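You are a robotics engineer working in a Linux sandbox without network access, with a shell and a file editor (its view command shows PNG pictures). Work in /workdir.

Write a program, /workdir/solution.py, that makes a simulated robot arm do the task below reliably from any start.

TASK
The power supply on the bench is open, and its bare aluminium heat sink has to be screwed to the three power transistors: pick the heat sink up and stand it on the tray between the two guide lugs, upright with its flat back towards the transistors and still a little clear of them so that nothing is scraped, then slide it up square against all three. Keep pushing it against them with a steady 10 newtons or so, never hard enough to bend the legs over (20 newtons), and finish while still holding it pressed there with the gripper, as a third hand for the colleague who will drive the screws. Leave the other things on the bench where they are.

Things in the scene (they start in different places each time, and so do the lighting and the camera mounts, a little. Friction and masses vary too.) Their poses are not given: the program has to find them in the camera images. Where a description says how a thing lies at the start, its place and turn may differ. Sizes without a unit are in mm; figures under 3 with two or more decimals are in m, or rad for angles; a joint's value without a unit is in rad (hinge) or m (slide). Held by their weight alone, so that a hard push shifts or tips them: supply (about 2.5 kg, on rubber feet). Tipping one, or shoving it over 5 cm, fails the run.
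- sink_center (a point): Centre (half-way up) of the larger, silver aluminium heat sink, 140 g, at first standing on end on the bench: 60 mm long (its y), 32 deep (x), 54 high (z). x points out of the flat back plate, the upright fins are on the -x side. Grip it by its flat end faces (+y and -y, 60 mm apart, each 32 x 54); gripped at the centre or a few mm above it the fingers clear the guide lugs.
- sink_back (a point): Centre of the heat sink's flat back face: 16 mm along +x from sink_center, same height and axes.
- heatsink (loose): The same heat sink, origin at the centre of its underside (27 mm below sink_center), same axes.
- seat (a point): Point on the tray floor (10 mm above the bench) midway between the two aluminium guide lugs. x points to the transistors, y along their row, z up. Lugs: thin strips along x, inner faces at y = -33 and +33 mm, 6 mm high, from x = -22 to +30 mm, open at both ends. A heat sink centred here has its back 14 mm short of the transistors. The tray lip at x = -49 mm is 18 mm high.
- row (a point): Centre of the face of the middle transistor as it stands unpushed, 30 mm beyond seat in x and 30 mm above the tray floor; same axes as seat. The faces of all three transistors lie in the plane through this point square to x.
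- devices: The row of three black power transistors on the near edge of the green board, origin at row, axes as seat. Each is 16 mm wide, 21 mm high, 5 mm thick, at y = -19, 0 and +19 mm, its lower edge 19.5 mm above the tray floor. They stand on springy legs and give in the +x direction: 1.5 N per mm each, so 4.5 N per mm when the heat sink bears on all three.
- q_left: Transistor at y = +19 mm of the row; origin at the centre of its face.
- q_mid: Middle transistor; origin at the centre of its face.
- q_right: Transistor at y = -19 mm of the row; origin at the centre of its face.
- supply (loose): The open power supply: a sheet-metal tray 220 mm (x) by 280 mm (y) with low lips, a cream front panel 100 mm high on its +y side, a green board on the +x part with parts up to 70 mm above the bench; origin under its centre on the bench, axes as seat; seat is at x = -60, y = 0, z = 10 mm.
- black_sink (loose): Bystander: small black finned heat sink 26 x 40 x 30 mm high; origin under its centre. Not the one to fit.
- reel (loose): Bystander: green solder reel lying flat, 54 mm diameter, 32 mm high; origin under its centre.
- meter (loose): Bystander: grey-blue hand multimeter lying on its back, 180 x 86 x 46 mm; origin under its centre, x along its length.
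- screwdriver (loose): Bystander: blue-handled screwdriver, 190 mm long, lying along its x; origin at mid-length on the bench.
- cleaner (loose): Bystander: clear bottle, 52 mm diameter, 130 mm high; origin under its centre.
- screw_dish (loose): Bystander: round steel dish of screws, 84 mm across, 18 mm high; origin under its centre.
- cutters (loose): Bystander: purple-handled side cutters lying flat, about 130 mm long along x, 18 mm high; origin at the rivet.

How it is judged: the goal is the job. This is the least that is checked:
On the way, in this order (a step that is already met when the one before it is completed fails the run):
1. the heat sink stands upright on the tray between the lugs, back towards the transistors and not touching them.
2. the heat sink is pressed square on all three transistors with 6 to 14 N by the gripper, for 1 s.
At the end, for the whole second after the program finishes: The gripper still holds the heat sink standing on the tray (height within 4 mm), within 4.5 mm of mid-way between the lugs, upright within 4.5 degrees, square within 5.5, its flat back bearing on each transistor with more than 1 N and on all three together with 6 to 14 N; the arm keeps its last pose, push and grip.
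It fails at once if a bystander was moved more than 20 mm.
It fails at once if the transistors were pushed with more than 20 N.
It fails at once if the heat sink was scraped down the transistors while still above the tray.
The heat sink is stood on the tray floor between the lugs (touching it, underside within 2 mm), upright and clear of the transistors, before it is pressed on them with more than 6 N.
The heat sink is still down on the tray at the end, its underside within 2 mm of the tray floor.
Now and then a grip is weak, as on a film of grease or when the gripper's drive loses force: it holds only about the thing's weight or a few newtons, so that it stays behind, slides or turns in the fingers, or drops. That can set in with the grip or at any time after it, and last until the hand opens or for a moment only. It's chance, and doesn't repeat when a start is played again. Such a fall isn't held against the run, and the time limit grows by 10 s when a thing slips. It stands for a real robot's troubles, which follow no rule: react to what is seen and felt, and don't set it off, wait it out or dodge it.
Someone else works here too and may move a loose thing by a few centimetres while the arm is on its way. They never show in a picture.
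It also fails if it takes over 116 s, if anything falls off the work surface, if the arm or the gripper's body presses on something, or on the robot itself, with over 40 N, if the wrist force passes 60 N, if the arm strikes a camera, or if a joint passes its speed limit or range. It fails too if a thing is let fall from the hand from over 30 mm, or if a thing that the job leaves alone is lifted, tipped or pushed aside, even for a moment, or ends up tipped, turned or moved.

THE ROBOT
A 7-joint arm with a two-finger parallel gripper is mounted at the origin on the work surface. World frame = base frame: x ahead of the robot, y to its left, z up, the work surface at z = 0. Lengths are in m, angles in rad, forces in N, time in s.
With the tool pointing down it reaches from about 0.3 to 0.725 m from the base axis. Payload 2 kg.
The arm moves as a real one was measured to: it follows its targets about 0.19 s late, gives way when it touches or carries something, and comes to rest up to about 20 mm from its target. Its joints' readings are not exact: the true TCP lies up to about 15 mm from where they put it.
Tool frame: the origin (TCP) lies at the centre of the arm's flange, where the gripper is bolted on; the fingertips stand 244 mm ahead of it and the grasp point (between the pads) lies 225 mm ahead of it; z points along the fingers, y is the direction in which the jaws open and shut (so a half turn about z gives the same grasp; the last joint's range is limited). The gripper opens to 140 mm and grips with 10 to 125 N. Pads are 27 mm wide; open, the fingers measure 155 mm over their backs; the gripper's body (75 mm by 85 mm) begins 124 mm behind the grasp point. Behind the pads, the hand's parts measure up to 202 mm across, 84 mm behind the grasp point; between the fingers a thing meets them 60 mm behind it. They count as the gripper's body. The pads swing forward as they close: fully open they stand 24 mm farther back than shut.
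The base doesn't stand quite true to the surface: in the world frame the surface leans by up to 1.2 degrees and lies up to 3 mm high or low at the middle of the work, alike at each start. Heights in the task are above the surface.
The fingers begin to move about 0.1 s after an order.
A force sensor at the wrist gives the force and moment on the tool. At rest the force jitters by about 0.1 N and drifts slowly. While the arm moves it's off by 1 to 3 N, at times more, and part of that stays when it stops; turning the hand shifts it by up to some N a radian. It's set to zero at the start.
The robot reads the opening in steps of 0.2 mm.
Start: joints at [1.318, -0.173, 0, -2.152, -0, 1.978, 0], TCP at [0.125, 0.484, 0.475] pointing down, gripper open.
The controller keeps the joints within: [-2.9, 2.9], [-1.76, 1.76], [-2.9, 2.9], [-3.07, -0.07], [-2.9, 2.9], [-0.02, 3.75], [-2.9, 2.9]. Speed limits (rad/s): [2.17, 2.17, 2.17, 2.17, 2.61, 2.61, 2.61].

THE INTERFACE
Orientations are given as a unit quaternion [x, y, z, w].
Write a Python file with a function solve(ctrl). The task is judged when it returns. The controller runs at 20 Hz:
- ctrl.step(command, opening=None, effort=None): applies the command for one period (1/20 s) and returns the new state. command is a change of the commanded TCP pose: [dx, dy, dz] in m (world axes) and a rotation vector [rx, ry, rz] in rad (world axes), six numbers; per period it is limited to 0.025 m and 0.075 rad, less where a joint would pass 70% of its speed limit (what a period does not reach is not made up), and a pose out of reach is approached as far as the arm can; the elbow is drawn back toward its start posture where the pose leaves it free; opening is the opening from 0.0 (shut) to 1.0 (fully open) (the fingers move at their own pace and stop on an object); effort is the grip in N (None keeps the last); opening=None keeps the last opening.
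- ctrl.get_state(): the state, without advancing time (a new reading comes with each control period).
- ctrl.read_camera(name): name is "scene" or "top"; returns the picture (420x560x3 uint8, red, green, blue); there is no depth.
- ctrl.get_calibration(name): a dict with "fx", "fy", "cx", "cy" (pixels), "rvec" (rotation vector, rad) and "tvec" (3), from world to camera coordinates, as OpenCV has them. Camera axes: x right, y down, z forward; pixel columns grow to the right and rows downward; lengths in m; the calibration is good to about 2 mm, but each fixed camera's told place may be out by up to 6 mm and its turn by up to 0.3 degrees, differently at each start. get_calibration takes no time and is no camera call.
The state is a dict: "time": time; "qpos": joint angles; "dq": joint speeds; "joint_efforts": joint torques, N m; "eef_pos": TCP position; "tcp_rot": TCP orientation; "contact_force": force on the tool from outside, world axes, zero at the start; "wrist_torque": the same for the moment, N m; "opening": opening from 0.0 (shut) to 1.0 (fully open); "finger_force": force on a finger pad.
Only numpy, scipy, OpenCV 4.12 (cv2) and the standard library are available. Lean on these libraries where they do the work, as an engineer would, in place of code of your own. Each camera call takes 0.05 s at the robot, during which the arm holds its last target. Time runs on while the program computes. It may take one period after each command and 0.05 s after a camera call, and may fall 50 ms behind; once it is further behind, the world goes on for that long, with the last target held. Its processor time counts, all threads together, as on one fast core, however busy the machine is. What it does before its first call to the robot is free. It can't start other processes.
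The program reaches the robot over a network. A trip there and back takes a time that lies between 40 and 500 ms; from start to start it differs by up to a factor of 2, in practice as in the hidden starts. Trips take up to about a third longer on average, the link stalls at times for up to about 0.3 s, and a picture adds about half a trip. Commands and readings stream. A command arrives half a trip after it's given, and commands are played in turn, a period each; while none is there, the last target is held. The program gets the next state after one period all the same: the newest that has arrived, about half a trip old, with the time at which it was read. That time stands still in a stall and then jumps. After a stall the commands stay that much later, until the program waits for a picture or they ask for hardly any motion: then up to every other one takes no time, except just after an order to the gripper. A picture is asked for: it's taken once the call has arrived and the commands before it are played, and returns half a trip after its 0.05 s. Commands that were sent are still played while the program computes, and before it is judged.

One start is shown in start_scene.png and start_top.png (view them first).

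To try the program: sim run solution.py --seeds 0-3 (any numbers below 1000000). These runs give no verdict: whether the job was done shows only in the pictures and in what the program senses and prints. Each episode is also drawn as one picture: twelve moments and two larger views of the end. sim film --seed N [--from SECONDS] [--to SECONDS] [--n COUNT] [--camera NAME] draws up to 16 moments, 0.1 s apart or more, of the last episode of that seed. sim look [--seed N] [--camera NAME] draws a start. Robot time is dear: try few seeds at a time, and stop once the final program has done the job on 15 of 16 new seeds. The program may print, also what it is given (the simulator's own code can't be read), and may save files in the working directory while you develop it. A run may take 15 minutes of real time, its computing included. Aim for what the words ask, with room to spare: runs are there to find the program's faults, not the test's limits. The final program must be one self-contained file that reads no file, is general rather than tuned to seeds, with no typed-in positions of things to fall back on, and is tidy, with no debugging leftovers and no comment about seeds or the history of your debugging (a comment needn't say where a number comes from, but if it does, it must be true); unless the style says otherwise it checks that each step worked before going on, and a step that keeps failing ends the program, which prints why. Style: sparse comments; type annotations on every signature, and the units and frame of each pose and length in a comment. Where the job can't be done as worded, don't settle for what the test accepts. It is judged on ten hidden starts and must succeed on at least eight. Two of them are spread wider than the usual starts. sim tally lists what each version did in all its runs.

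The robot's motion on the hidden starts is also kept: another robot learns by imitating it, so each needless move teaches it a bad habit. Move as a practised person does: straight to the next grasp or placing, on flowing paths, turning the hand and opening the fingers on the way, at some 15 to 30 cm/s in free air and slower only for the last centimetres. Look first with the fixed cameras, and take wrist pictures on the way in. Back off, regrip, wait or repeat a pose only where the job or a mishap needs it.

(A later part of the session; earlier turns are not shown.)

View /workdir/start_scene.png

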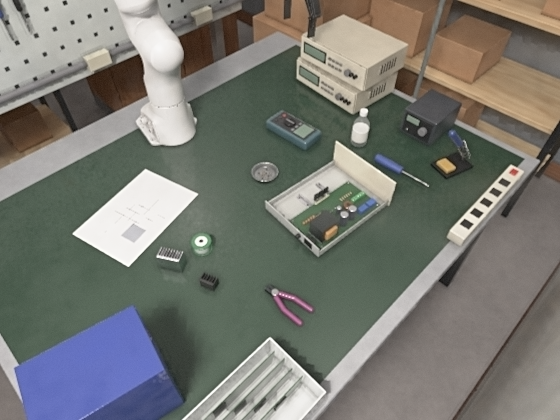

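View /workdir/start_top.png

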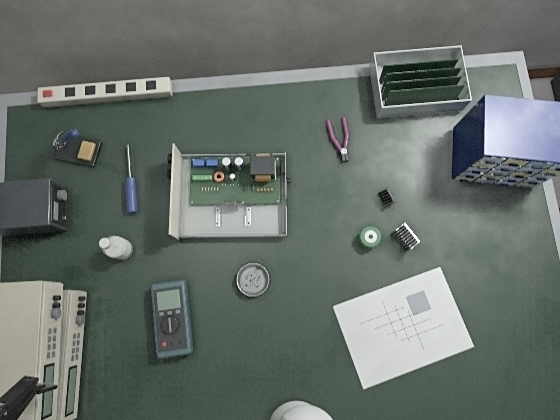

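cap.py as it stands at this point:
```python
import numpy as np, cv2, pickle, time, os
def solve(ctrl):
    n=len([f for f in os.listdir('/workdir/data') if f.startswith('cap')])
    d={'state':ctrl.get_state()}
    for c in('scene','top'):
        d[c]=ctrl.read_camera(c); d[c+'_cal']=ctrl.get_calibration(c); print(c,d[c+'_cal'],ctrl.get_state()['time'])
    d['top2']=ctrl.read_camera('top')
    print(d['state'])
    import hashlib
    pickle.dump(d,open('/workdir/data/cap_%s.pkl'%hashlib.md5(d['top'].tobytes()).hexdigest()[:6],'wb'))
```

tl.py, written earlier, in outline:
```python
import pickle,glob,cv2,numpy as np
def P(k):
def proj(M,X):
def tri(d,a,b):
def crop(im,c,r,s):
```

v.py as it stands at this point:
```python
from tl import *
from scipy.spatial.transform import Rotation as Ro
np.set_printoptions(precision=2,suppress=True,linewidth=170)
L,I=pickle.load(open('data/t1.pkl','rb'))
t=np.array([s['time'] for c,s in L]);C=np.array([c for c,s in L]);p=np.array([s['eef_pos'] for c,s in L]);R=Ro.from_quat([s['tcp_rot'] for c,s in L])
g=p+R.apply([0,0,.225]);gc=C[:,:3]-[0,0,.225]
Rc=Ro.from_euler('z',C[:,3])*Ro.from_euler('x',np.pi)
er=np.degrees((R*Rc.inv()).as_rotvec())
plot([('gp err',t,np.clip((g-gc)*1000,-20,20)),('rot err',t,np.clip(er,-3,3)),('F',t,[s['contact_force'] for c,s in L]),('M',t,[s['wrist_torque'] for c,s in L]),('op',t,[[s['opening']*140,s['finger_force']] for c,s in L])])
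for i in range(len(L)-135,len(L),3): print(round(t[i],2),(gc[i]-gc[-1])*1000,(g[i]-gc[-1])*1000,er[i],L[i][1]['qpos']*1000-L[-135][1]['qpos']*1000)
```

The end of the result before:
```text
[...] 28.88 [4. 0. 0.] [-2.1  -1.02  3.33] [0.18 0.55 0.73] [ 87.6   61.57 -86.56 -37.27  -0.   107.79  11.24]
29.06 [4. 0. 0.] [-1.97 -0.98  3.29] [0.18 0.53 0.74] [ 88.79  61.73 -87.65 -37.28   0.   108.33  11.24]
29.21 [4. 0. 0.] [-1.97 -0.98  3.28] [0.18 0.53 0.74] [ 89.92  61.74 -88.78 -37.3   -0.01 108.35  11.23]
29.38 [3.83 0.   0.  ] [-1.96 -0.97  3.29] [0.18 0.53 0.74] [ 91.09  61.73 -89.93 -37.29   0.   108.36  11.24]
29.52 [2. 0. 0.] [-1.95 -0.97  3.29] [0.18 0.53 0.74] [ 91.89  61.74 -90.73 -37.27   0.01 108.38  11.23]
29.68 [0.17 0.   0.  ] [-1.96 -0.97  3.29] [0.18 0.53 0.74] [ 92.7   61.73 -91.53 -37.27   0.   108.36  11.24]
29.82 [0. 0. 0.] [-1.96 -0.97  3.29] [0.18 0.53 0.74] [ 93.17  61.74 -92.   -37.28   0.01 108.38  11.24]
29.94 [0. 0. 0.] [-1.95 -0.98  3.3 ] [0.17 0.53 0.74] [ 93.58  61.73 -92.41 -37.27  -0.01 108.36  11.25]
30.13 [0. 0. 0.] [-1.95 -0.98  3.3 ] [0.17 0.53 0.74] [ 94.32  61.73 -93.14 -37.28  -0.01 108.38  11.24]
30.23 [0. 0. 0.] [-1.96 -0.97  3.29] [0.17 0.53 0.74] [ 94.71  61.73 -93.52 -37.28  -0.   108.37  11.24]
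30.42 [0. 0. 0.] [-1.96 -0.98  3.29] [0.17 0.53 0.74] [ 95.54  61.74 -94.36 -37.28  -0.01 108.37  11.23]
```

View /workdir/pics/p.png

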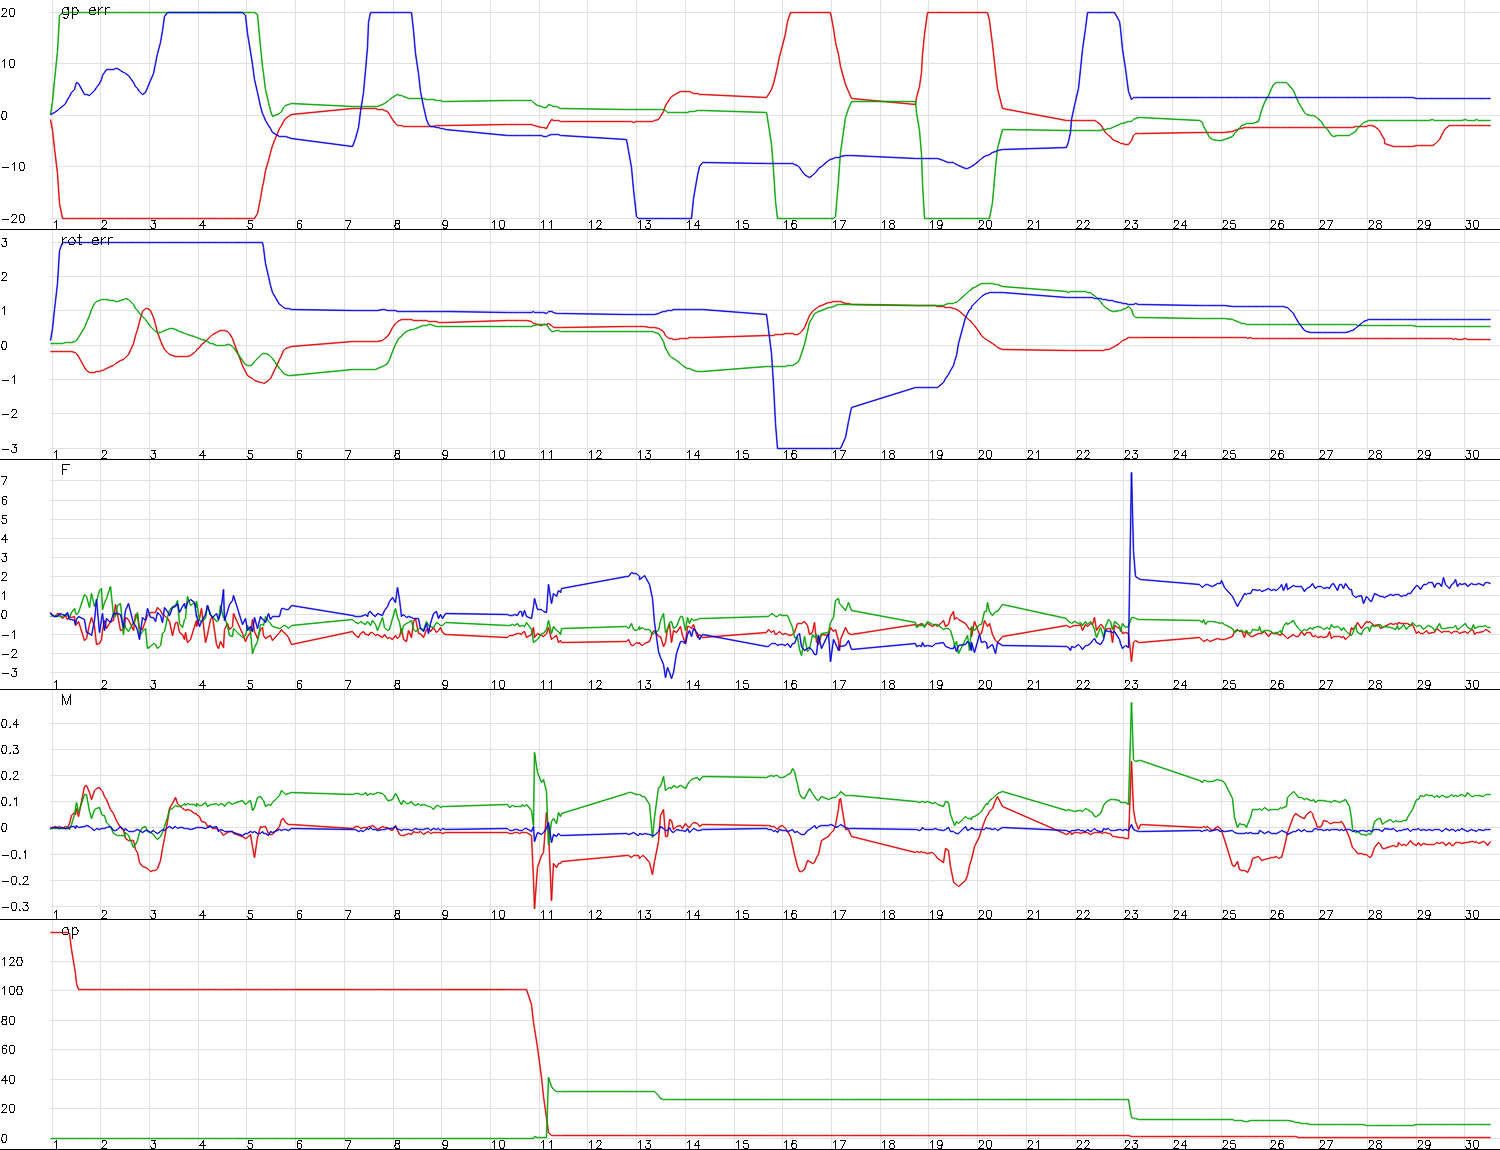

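```bash
cd /workdir; cd data; mv cap_1df298.pkl s003.pkl; mv cap_4befa3.pkl s001.pkl; mv cap_5c32bc.pkl s000.pkl; mv cap_7692a4.pkl s002.pkl; cd ..
cat > cap.py <<'E'
import pickle, hashlib
def solve(ctrl):
    d={'state':ctrl.get_state()}
    for c in('scene','top'):
        d[c]=ctrl.read_camera(c); d[c+'_cal']=ctrl.get_calibration(c)
    h=hashlib.md5(d['top'].tobytes()).hexdigest()[:6]; print('ID',h)
    pickle.dump(d,open('/workdir/data/cap_%s.pkl'%h,'wb'))
E
sim run cap.py --seeds 4-23 > o.txt; awk '/^seed.*ran/{s=$2+0} /ID/{printf "mv data/cap_%s.pkl data/s%03d.pkl\n",$2,s}' o.txt | sh; ls data
python3 - <<'E'
from tl import *
D=[pickle.load(open(f,'rb')) for f in sorted(glob.glob('data/s0*'))][4:]
cv2.imwrite('pics/a.png',np.vstack([np.hstack([d['top'][60:330,150:530] for d in D[i:i+5]]) for i in range(0,20,5)])[:,:,::-1])
cv2.imwrite('pics/b.png',np.vstack([np.hstack([d['scene'][110:380,60:440] for d in D[i:i+5]]) for i in range(0,20,5)])[:,:,::-1])
E
```

View /workdir/pics/a.png

View /workdir/pics/b.png

```text
s000.pkl
s001.pkl
s002.pkl
s003.pkl
s004.pkl
s005.pkl
s006.pkl
s007.pkl
s008.pkl
s009.pkl
s010.pkl
s011.pkl
s012.pkl
s013.pkl
s014.pkl
s015.pkl
s016.pkl
s017.pkl
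s018.pkl
s019.pkl
s020.pkl
s021.pkl
s022.pkl
s023.pkl
t1.pkl
```

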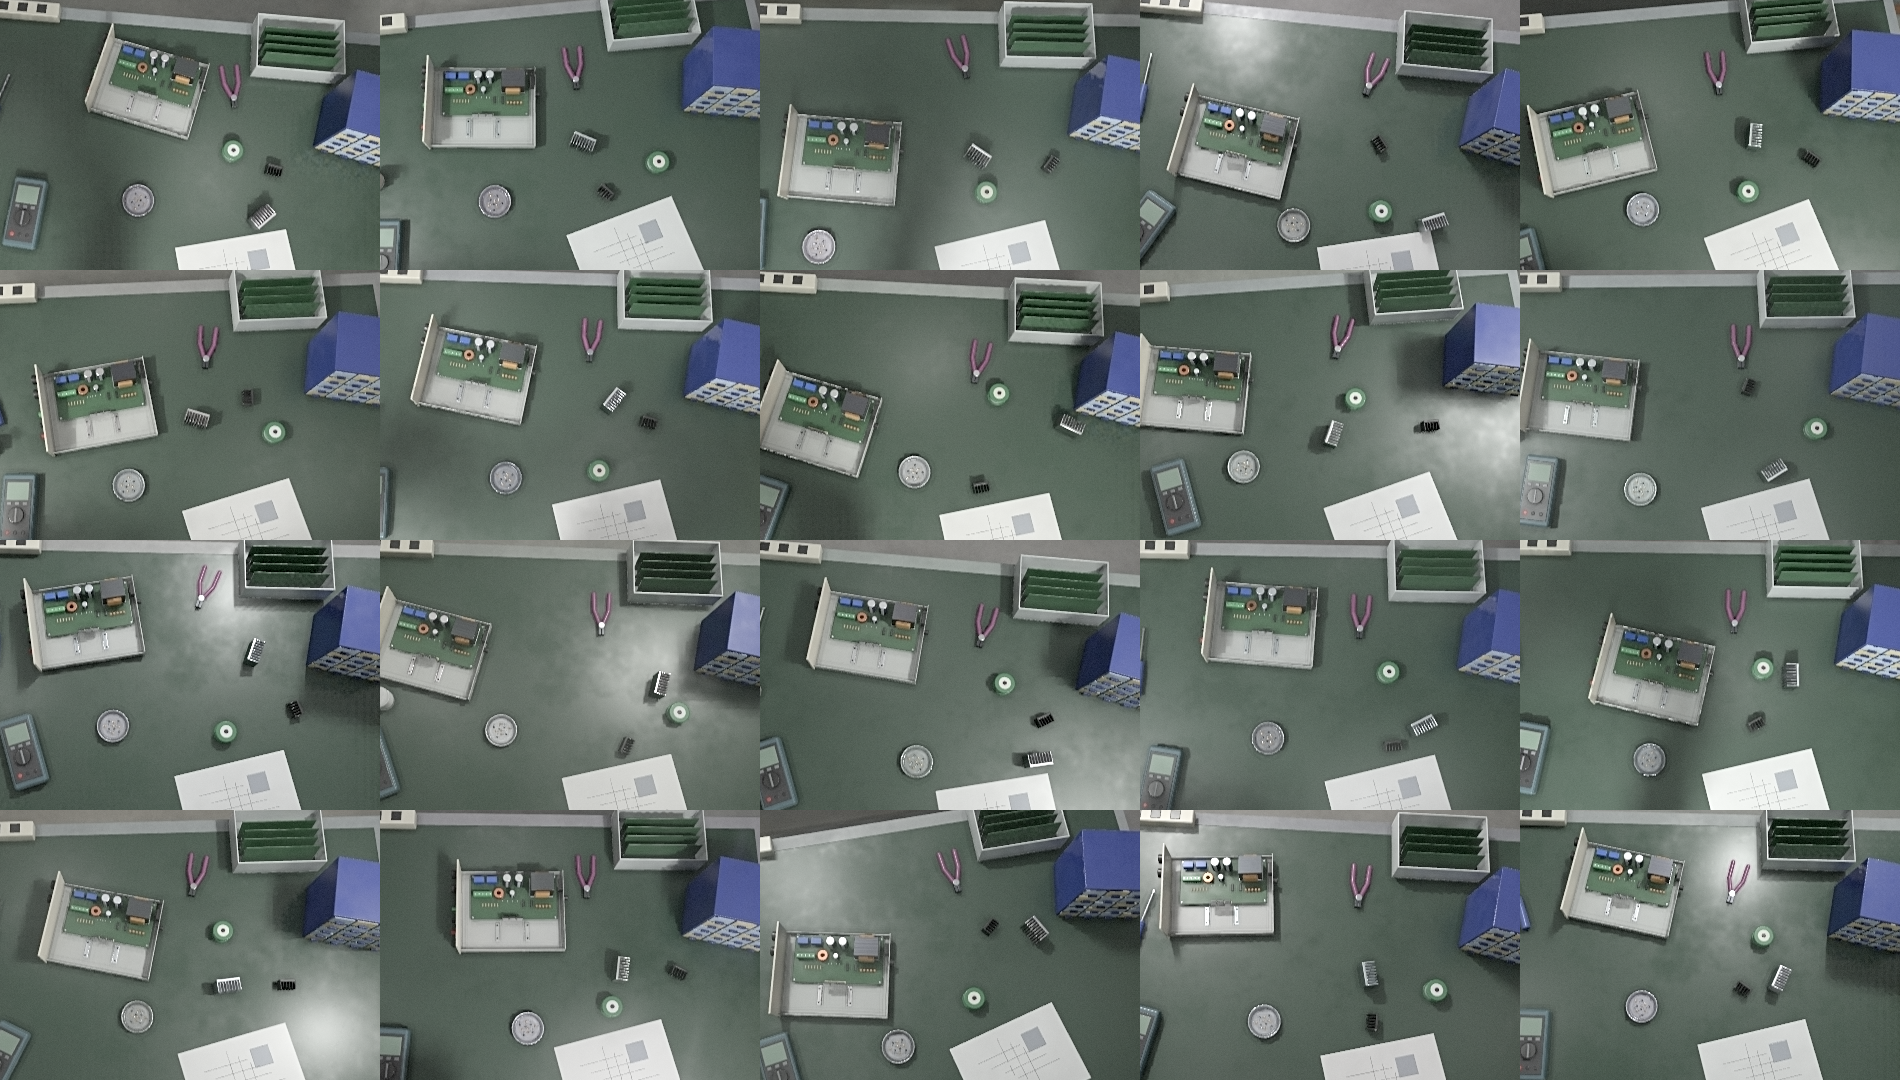

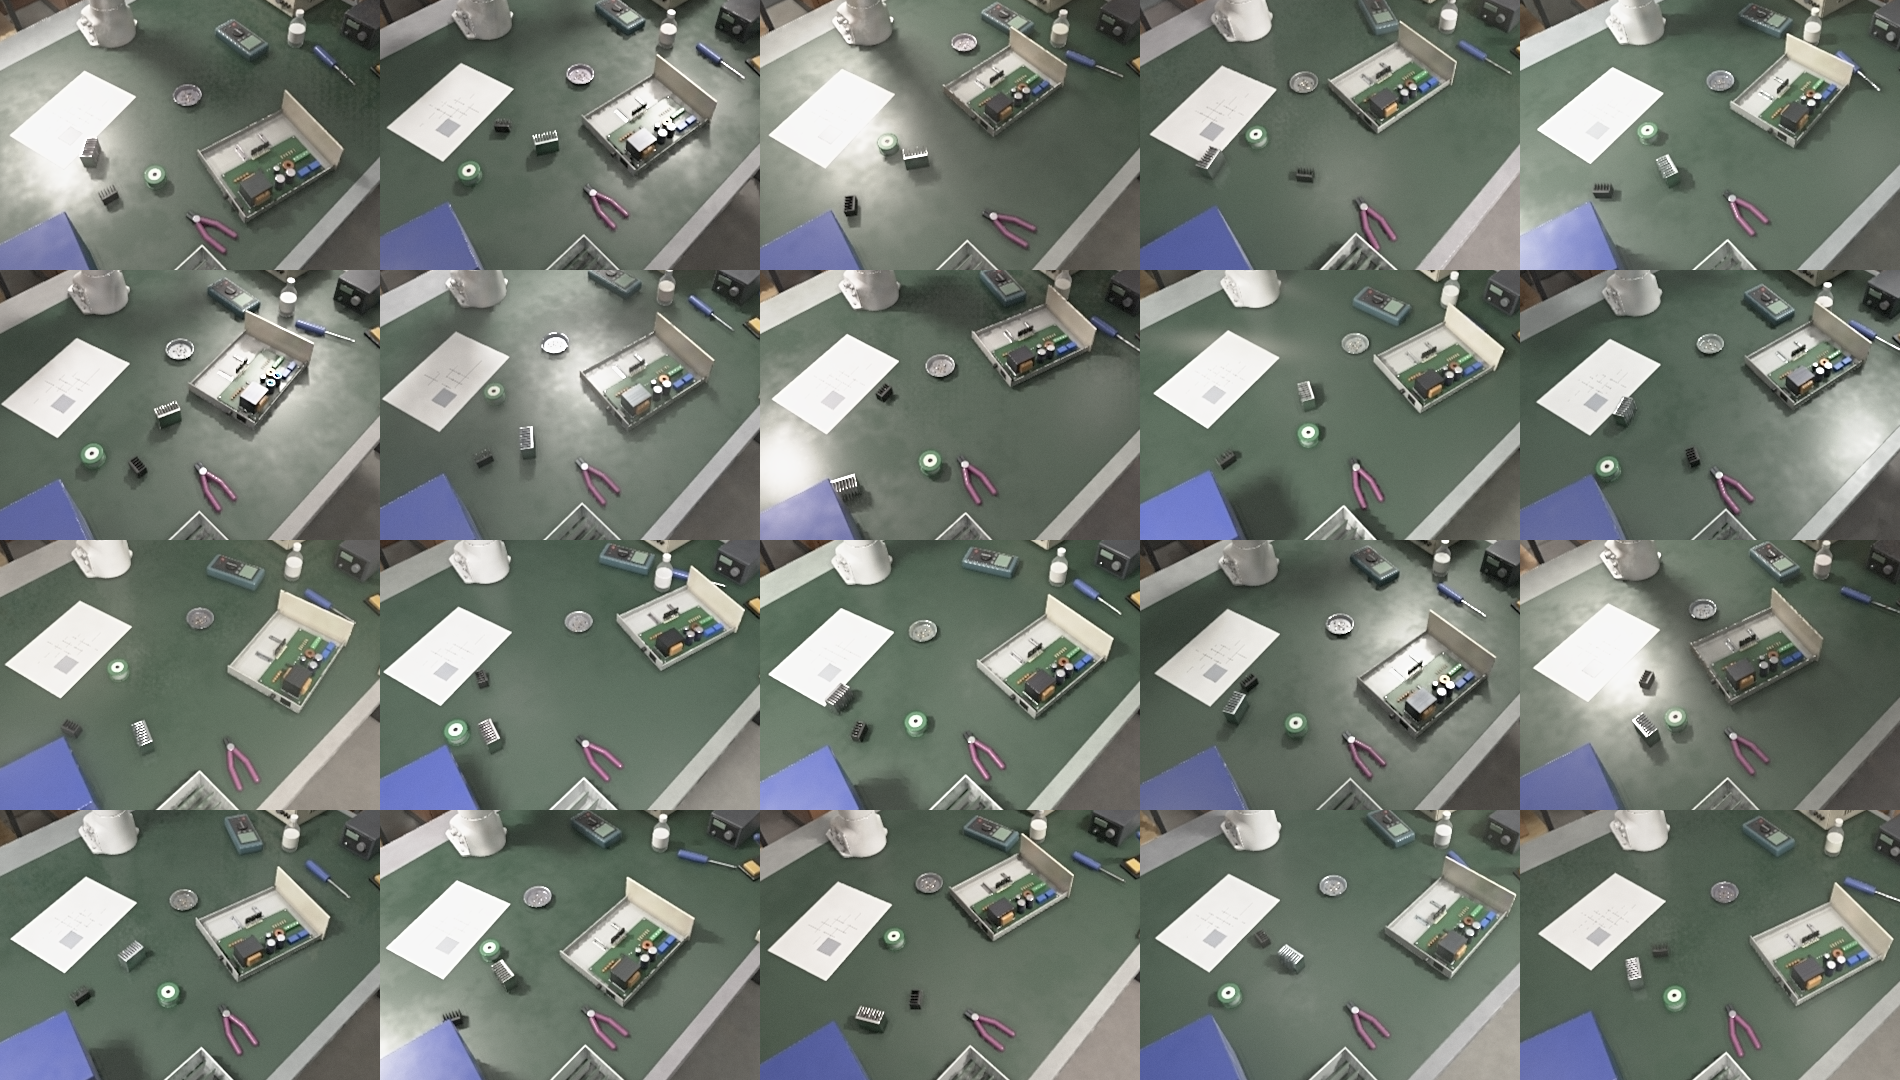

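```bash
cd /workdir; cat > vis.py <<'E'
import numpy as np, cv2
from scipy.optimize import least_squares
MM=1e-3
def rot_z(a):
    c,s=np.cos(a),np.sin(a);return np.array([[c,-s,0],[s,c,0],[0,0,1.]])
def place(pose,pts): return np.asarray(pts)@rot_z(pose[3]).T+pose[:3]
class View:
    def __init__(s,img,k):
        s.rgb=img.astype(np.float32);s.grey=s.rgb.mean(2)
        K=np.array([[k['fx'],0,k['cx']],[0,k['fy'],k['cy']],[0,0,1]]);R=cv2.Rodrigues(np.asarray(k['rvec'],float))[0]
        s.P=K@np.c_[R,k['tvec']];s.eye=-R.T@k['tvec']
    def project(s,X):
        h=np.asarray(X)@s.P[:,:3].T+s.P[:,3];return h[...,:2]/h[...,2:]
    def plan(s,img,corner,size,res,yaw=0.):
        R=rot_z(yaw);H=s.P@np.vstack([np.c_[R[:,0]*res,R[:,1]*res,corner],[0,0,1]])
        return cv2.warpPerspective(img,H,size,flags=cv2.INTER_CUBIC|cv2.WARP_INVERSE_MAP,borderMode=cv2.BORDER_REPLICATE)
PAINT=[(-110,110,-140,140,10,(185,185,180)),(-24,104,-122,112,16,(70,110,70)),(76,94,41,69,34,(85,110,190)),(76,94,75,103,34,(85,110,190)),
 (34,60,22,48,28,(205,140,100)),(70,90,-29,-9,56,(215,215,215)),(70,90,3,23,56,(215,215,215)),(30,50,-98,-62,45,(180,130,70)),(48,96,-110,-50,66,(65,65,70)),(-113,113,136,142,100,(220,215,195))]
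def feat(rgb):
    r,g,b=cv2.split(rgb);f=cv2.merge([(r+g+b)/6,r-g,b-g])
    return cv2.GaussianBlur(f,(0,0),.8)-cv2.GaussianBlur(f,(0,0),4)
def coarse(v,c,half,yaws,res=.005):
    n=int(2*(half+.19)/res);corner=np.r_[c[:2]-n*res/2,.02];F=feat(v.plan(v.rgb,corner,(n,n),res))
    ray=(c-v.eye)/(v.eye[2]-c[2]);best=(-1,None);m=38
    for a in yaws:
        T=np.full((2*m+1,2*m+1,3),(75,95,80),np.uint8)
        for x0,x1,y0,y1,z,col in PAINT:
            q=place(np.array([0,0,0,a]),np.array([[x0,y0,0],[x1,y0,0],[x1,y1,0],[x0,y1,0]])*MM)+ray*(z*MM-.02)
            cv2.fillConvexPoly(T,np.round((q[:,:2]/res+m)*16).astype(np.int32),col,cv2.LINE_AA,4)
        _,sc,_,(i,j)=cv2.minMaxLoc(cv2.matchTemplate(F,feat(T.astype(np.float32)),cv2.TM_CCORR_NORMED))
        if sc>best[0]: best=(sc,np.array([corner[0]+(i+m)*res,corner[1]+(j+m)*res,0,a]))
    return best
def offsets(v,pose,E,reach):
    """E rows: x0 y0 x1 y1 z kind"""
    u=np.linspace(0,1,12)[None,:,None]
    pts=np.c_[E[:,0:2],E[:,4]][:,None]*(1-u)+np.c_[E[:,2:4],E[:,4]][:,None]*u
    px=v.project(place(pose,pts*MM));t=px[:,-1]-px[:,0];n=np.c_[-t[:,1],t[:,0]]/np.linalg.norm(t,axis=1)[:,None]
    s=np.arange(-reach-1.5,reach+1.51,.125)
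    g=(px[:,:,None]+s[None,None,:,None]*n[:,None,None]).astype(np.float32).reshape(-1,len(s),2)
    prof=cv2.remap(v.rgb,g,None,cv2.INTER_CUBIC).reshape(len(E),12,len(s),3).mean(1)
    grey=prof.mean(2)
    ridge=grey[:,12:-12]-.5*(grey[:,2:-22]+grey[:,22:-2])
    step=np.linalg.norm(prof[:,16:-8]-prof[:,8:-16],axis=2)
    resp=np.where(E[:,5:6]>0,ridge,step);s=s[12:-12]
    k=(resp*np.exp(-.3*(s/reach)**2)).argmax(1)
    return pts.mean(1)*MM,n,px.mean(1)+n*s[k][:,None],resp[np.arange(len(E)),k],s[k]
def refine(v,pose,E,reaches=(3,1.5,1)):
    pose=pose.copy()
    for r in reaches:
        X,n,px,w,_=offsets(v,pose,E,r);w=np.clip(w/25,0,1)
        f=lambda p:w*((v.project(place([p[0],p[1],pose[2],p[2]],X))-px)*n).sum(1)
        o=least_squares(f,pose[[0,1,3]],loss='cauchy',f_scale=.25*r,x_scale=[1e-3,1e-3,1e-2]);pose[[0,1,3]]=o.x
    return pose,np.median(np.abs(o.fun))
def split(rows,L=45):
    out=[]
    for x0,y0,x1,y1,z,k in rows:
        n=max(1,round(np.hypot(x1-x0,y1-y0)/L));p=np.linspace([x0,y0],[x1,y1],n+1)
        out+=[[*p[i],*p[i+1],z,k] for i in range(n)]
    return np.array(out,float)
E
cat > v.py <<'E'
from tl import *;from vis import *;import time
cv2.setNumThreads(1);np.set_printoptions(precision=1,suppress=True,linewidth=170)
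D=[pickle.load(open(f,'rb')) for f in sorted(glob.glob('data/s0*'))]
E=split([(-108,139,108,139,100,1),(-105,-139,105,-139,35,1),(-109,-130,-109,120,28,1),(-24,-115,-24,-50,16,0),(-24,50,-24,105,16,0)])
out=[]
for d in D:
    V={c:View(d[c],d[c+'_cal']) for c in('scene','top')};t=time.time()
    sc,p=coarse(V['top'],np.array([.6,0,0]),.25,np.radians(np.arange(-42,43,4)));t=time.time()-t
    s2,p2=coarse(V['scene'],p[:3],.06,p[3]+np.radians(np.arange(-12,13,2)))
    a,ea=refine(V['top'],p,E);b,eb=refine(V['scene'],p2,E);S=np.array([1e3,1e3,1e3,57.3])
    print('%.2f %.2f %.2f'%(t,sc,s2),a*S,(p-a)*S,(p2-b)*S,(b-a)*S,'%.2f %.2f'%(ea,eb));out.append((a,b))
pickle.dump(out,open('data/poses.pkl','wb'))
ims=[]
for i,c in enumerate(('top','scene')):
    A=0
    for d,p in zip(D,out):
        v=View(d[c],d[c+'_cal']);A=A+v.plan(v.rgb,place(p[i],[-.14,-.16,.02]),(840,960),MM/3,p[i][3])/len(D)
    ims.append(A)
cv2.imwrite('pics/a.png',np.hstack(ims)[:,:,::-1])
E
python3 v.py
```

View /workdir/pics/a.png

```text
0.17 0.62 0.27 [705.    1.6   0.  -14.3] [5.  3.4 0.  0.3] [ 7.  -0.6  0.  -0.8] [-12.    4.    0.    1.2] 0.18 0.23
0.17 0.65 0.47 [676.4  69.3   0.   12.7] [3.6 0.7 0.  1.3] [-3.4  8.4  0.  -3.1] [ 7.  -7.6  0.   0.4] 0.18 0.08
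0.16 0.62 0.43 [540.5 -27.3   0.  -11.7] [ 4.5  2.3  0.  -2.3] [-3.   4.2  0.  -2.5] [-7.5  3.1  0.   0.3] 0.11 0.24
0.17 0.56 0.50 [636.1   6.5   0.    2.1] [ 3.9  3.5  0.  -0.1] [-1.5  1.3  0.  -0.6] [0.4 2.2 0.  0.4] 0.14 0.12
0.16 0.68 0.49 [707.4 -19.5   0.  -12.6] [ 2.6  4.5  0.  -1.4] [-1.8  5.5  0.  -2.3] [-0.6  4.   0.   0.9] 0.12 0.15
0.15 0.61 0.14 [645.4  63.9   0.   -6.1] [4.6 1.1 0.  0.1] [1.  2.4 0.  5.7] [-46.4  23.7   0.   -7.6] 0.10 0.02
0.15 0.60 0.42 [502.1 118.    0.   -3.5] [2.9 2.  0.  1.5] [ 1.  -1.6  0.   1. ] [1.9 3.6 0.  0.5] 0.14 0.19
0.14 0.49 0.49 [523.1 110.6   0.   -7.9] [ 1.9  4.4  0.  -2.1] [-1.8  2.7  0.  -2.4] [-1.3  6.7  0.   0.2] 0.16 0.14
0.14 0.55 0.48 [561.3 135.7   0.    8. ] [ 3.7  9.3  0.  -2. ] [-0.7  1.9  0.  -0.4] [ 9.4 -2.6  0.   0.4] 0.09 0.06
0.14 0.58 0.14 [582.4  91.1   0.    7.7] [ 2.6  3.9  0.  -1.7] [-9.3  0.5  0.   1.6] [ -3.1 -56.6   0.    0.7] 0.13 0.07
0.14 0.62 0.31 [626.3  86.9   0.  -10.5] [3.7 3.1 0.  0.5] [ 6.5 -0.3  0.   1.8] [2.2 8.4 0.  0.7] 0.21 0.15
0.14 0.57 0.48 [502.8 211.2   0.  -13.6] [ 2.2 -1.2  0.  -0.4] [-2.1  2.4  0.  -1.1] [-0.7 -3.6  0.   0.7] 0.11 0.16
0.14 0.51 0.51 [626.6 199.1   0.   -9.6] [ 3.4  0.9  0.  -0.4] [-1.2  3.4  0.  -1.1] [ 4.6 -7.5  0.   0.6] 0.05 0.12
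0.13 0.57 0.34 [593.4 196.1   0.   -7. ] [ 1.6 -1.1  0.   1. ] [-1.1  6.2  0.  -3.5] [-7.3 -2.3  0.   0.5] 0.07 0.08
0.12 0.54 0.60 [689.  126.9   0.   10.3] [ 1.   8.1  0.  -0.3] [-2.4  3.7  0.  -0.6] [-1.6 -0.6  0.   0.4] 0.09 0.17
0.10 0.46 0.49 [618.1 248.5   0.  -13.2] [ 1.9 -3.5  0.   3.2] [-2.6  1.6  0.  -1.5] [-0.5 -0.1  0.   0.7] 0.11 0.23
0.10 0.60 0.56 [679.9  83.8   0.   -4.6] [ 5.1  6.2  0.  -1.4] [-1.5  3.4  0.  -2. ] [6.5 7.8 0.  0.6] 0.09 0.18
0.10 0.59 0.22 [692.4  53.5   0.   -4.2] [ 2.6  6.5  0.  -1.8] [ 3.6 10.9  0.  -2.7] [ 9.  -4.4  0.   0.9] 0.21 0.17
0.10 0.69 0.43 [546.7  11.6   0.  -12.1] [ 3.3  3.4  0.  -1.9] [ 1.4  4.1  0.  -1.9] [ 6.9 -0.7  0.   0. ] 0.12 0.11
0.10 0.60 0.48 [619.8  68.4   0.  -12.5] [ 5.2  6.6  0.  -1.5] [ 0.  -0.8  0.  -0.1] [-9.8 -2.6  0.   0.7] 0.15 0.22
0.10 0.64 0.53 [648.3 -16.2   0.   -0.2] [6.7 1.2 0.  2.2] [-3.8  4.7  0.  -2.9] [5.5 1.6 0.  1.1] 0.38 0.20
0.10 0.46 0.45 [532.3 146.3   0.  -11.9] [ 2.7 -1.3  0.   1.9] [-2.4 -0.8  0.  -1.1] [-9.9 -0.5  0.   1.1] 0.09 0.23
0.10 0.30 0.52 [694.7 161.6   0.    3.8] [ 5.3  3.4  0.  -1.8] [ 0.7 -0.   0.  -0.5] [-5.3  8.4  0.   0.7] 0.16 0.08
0.10 0.55 0.57 [704.6  74.9   0.  -11.6] [ 5.4  5.1  0.  -2.4] [-2.2  1.6  0.  -1.2] [-2.4  8.4  0.   0.8] 0.15 0.15
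[ WARN:0@7.267] global loadsave.cpp:1063 imwrite_ Unsupported depth image for selected encoder is fallbacked to CV_8U.
```

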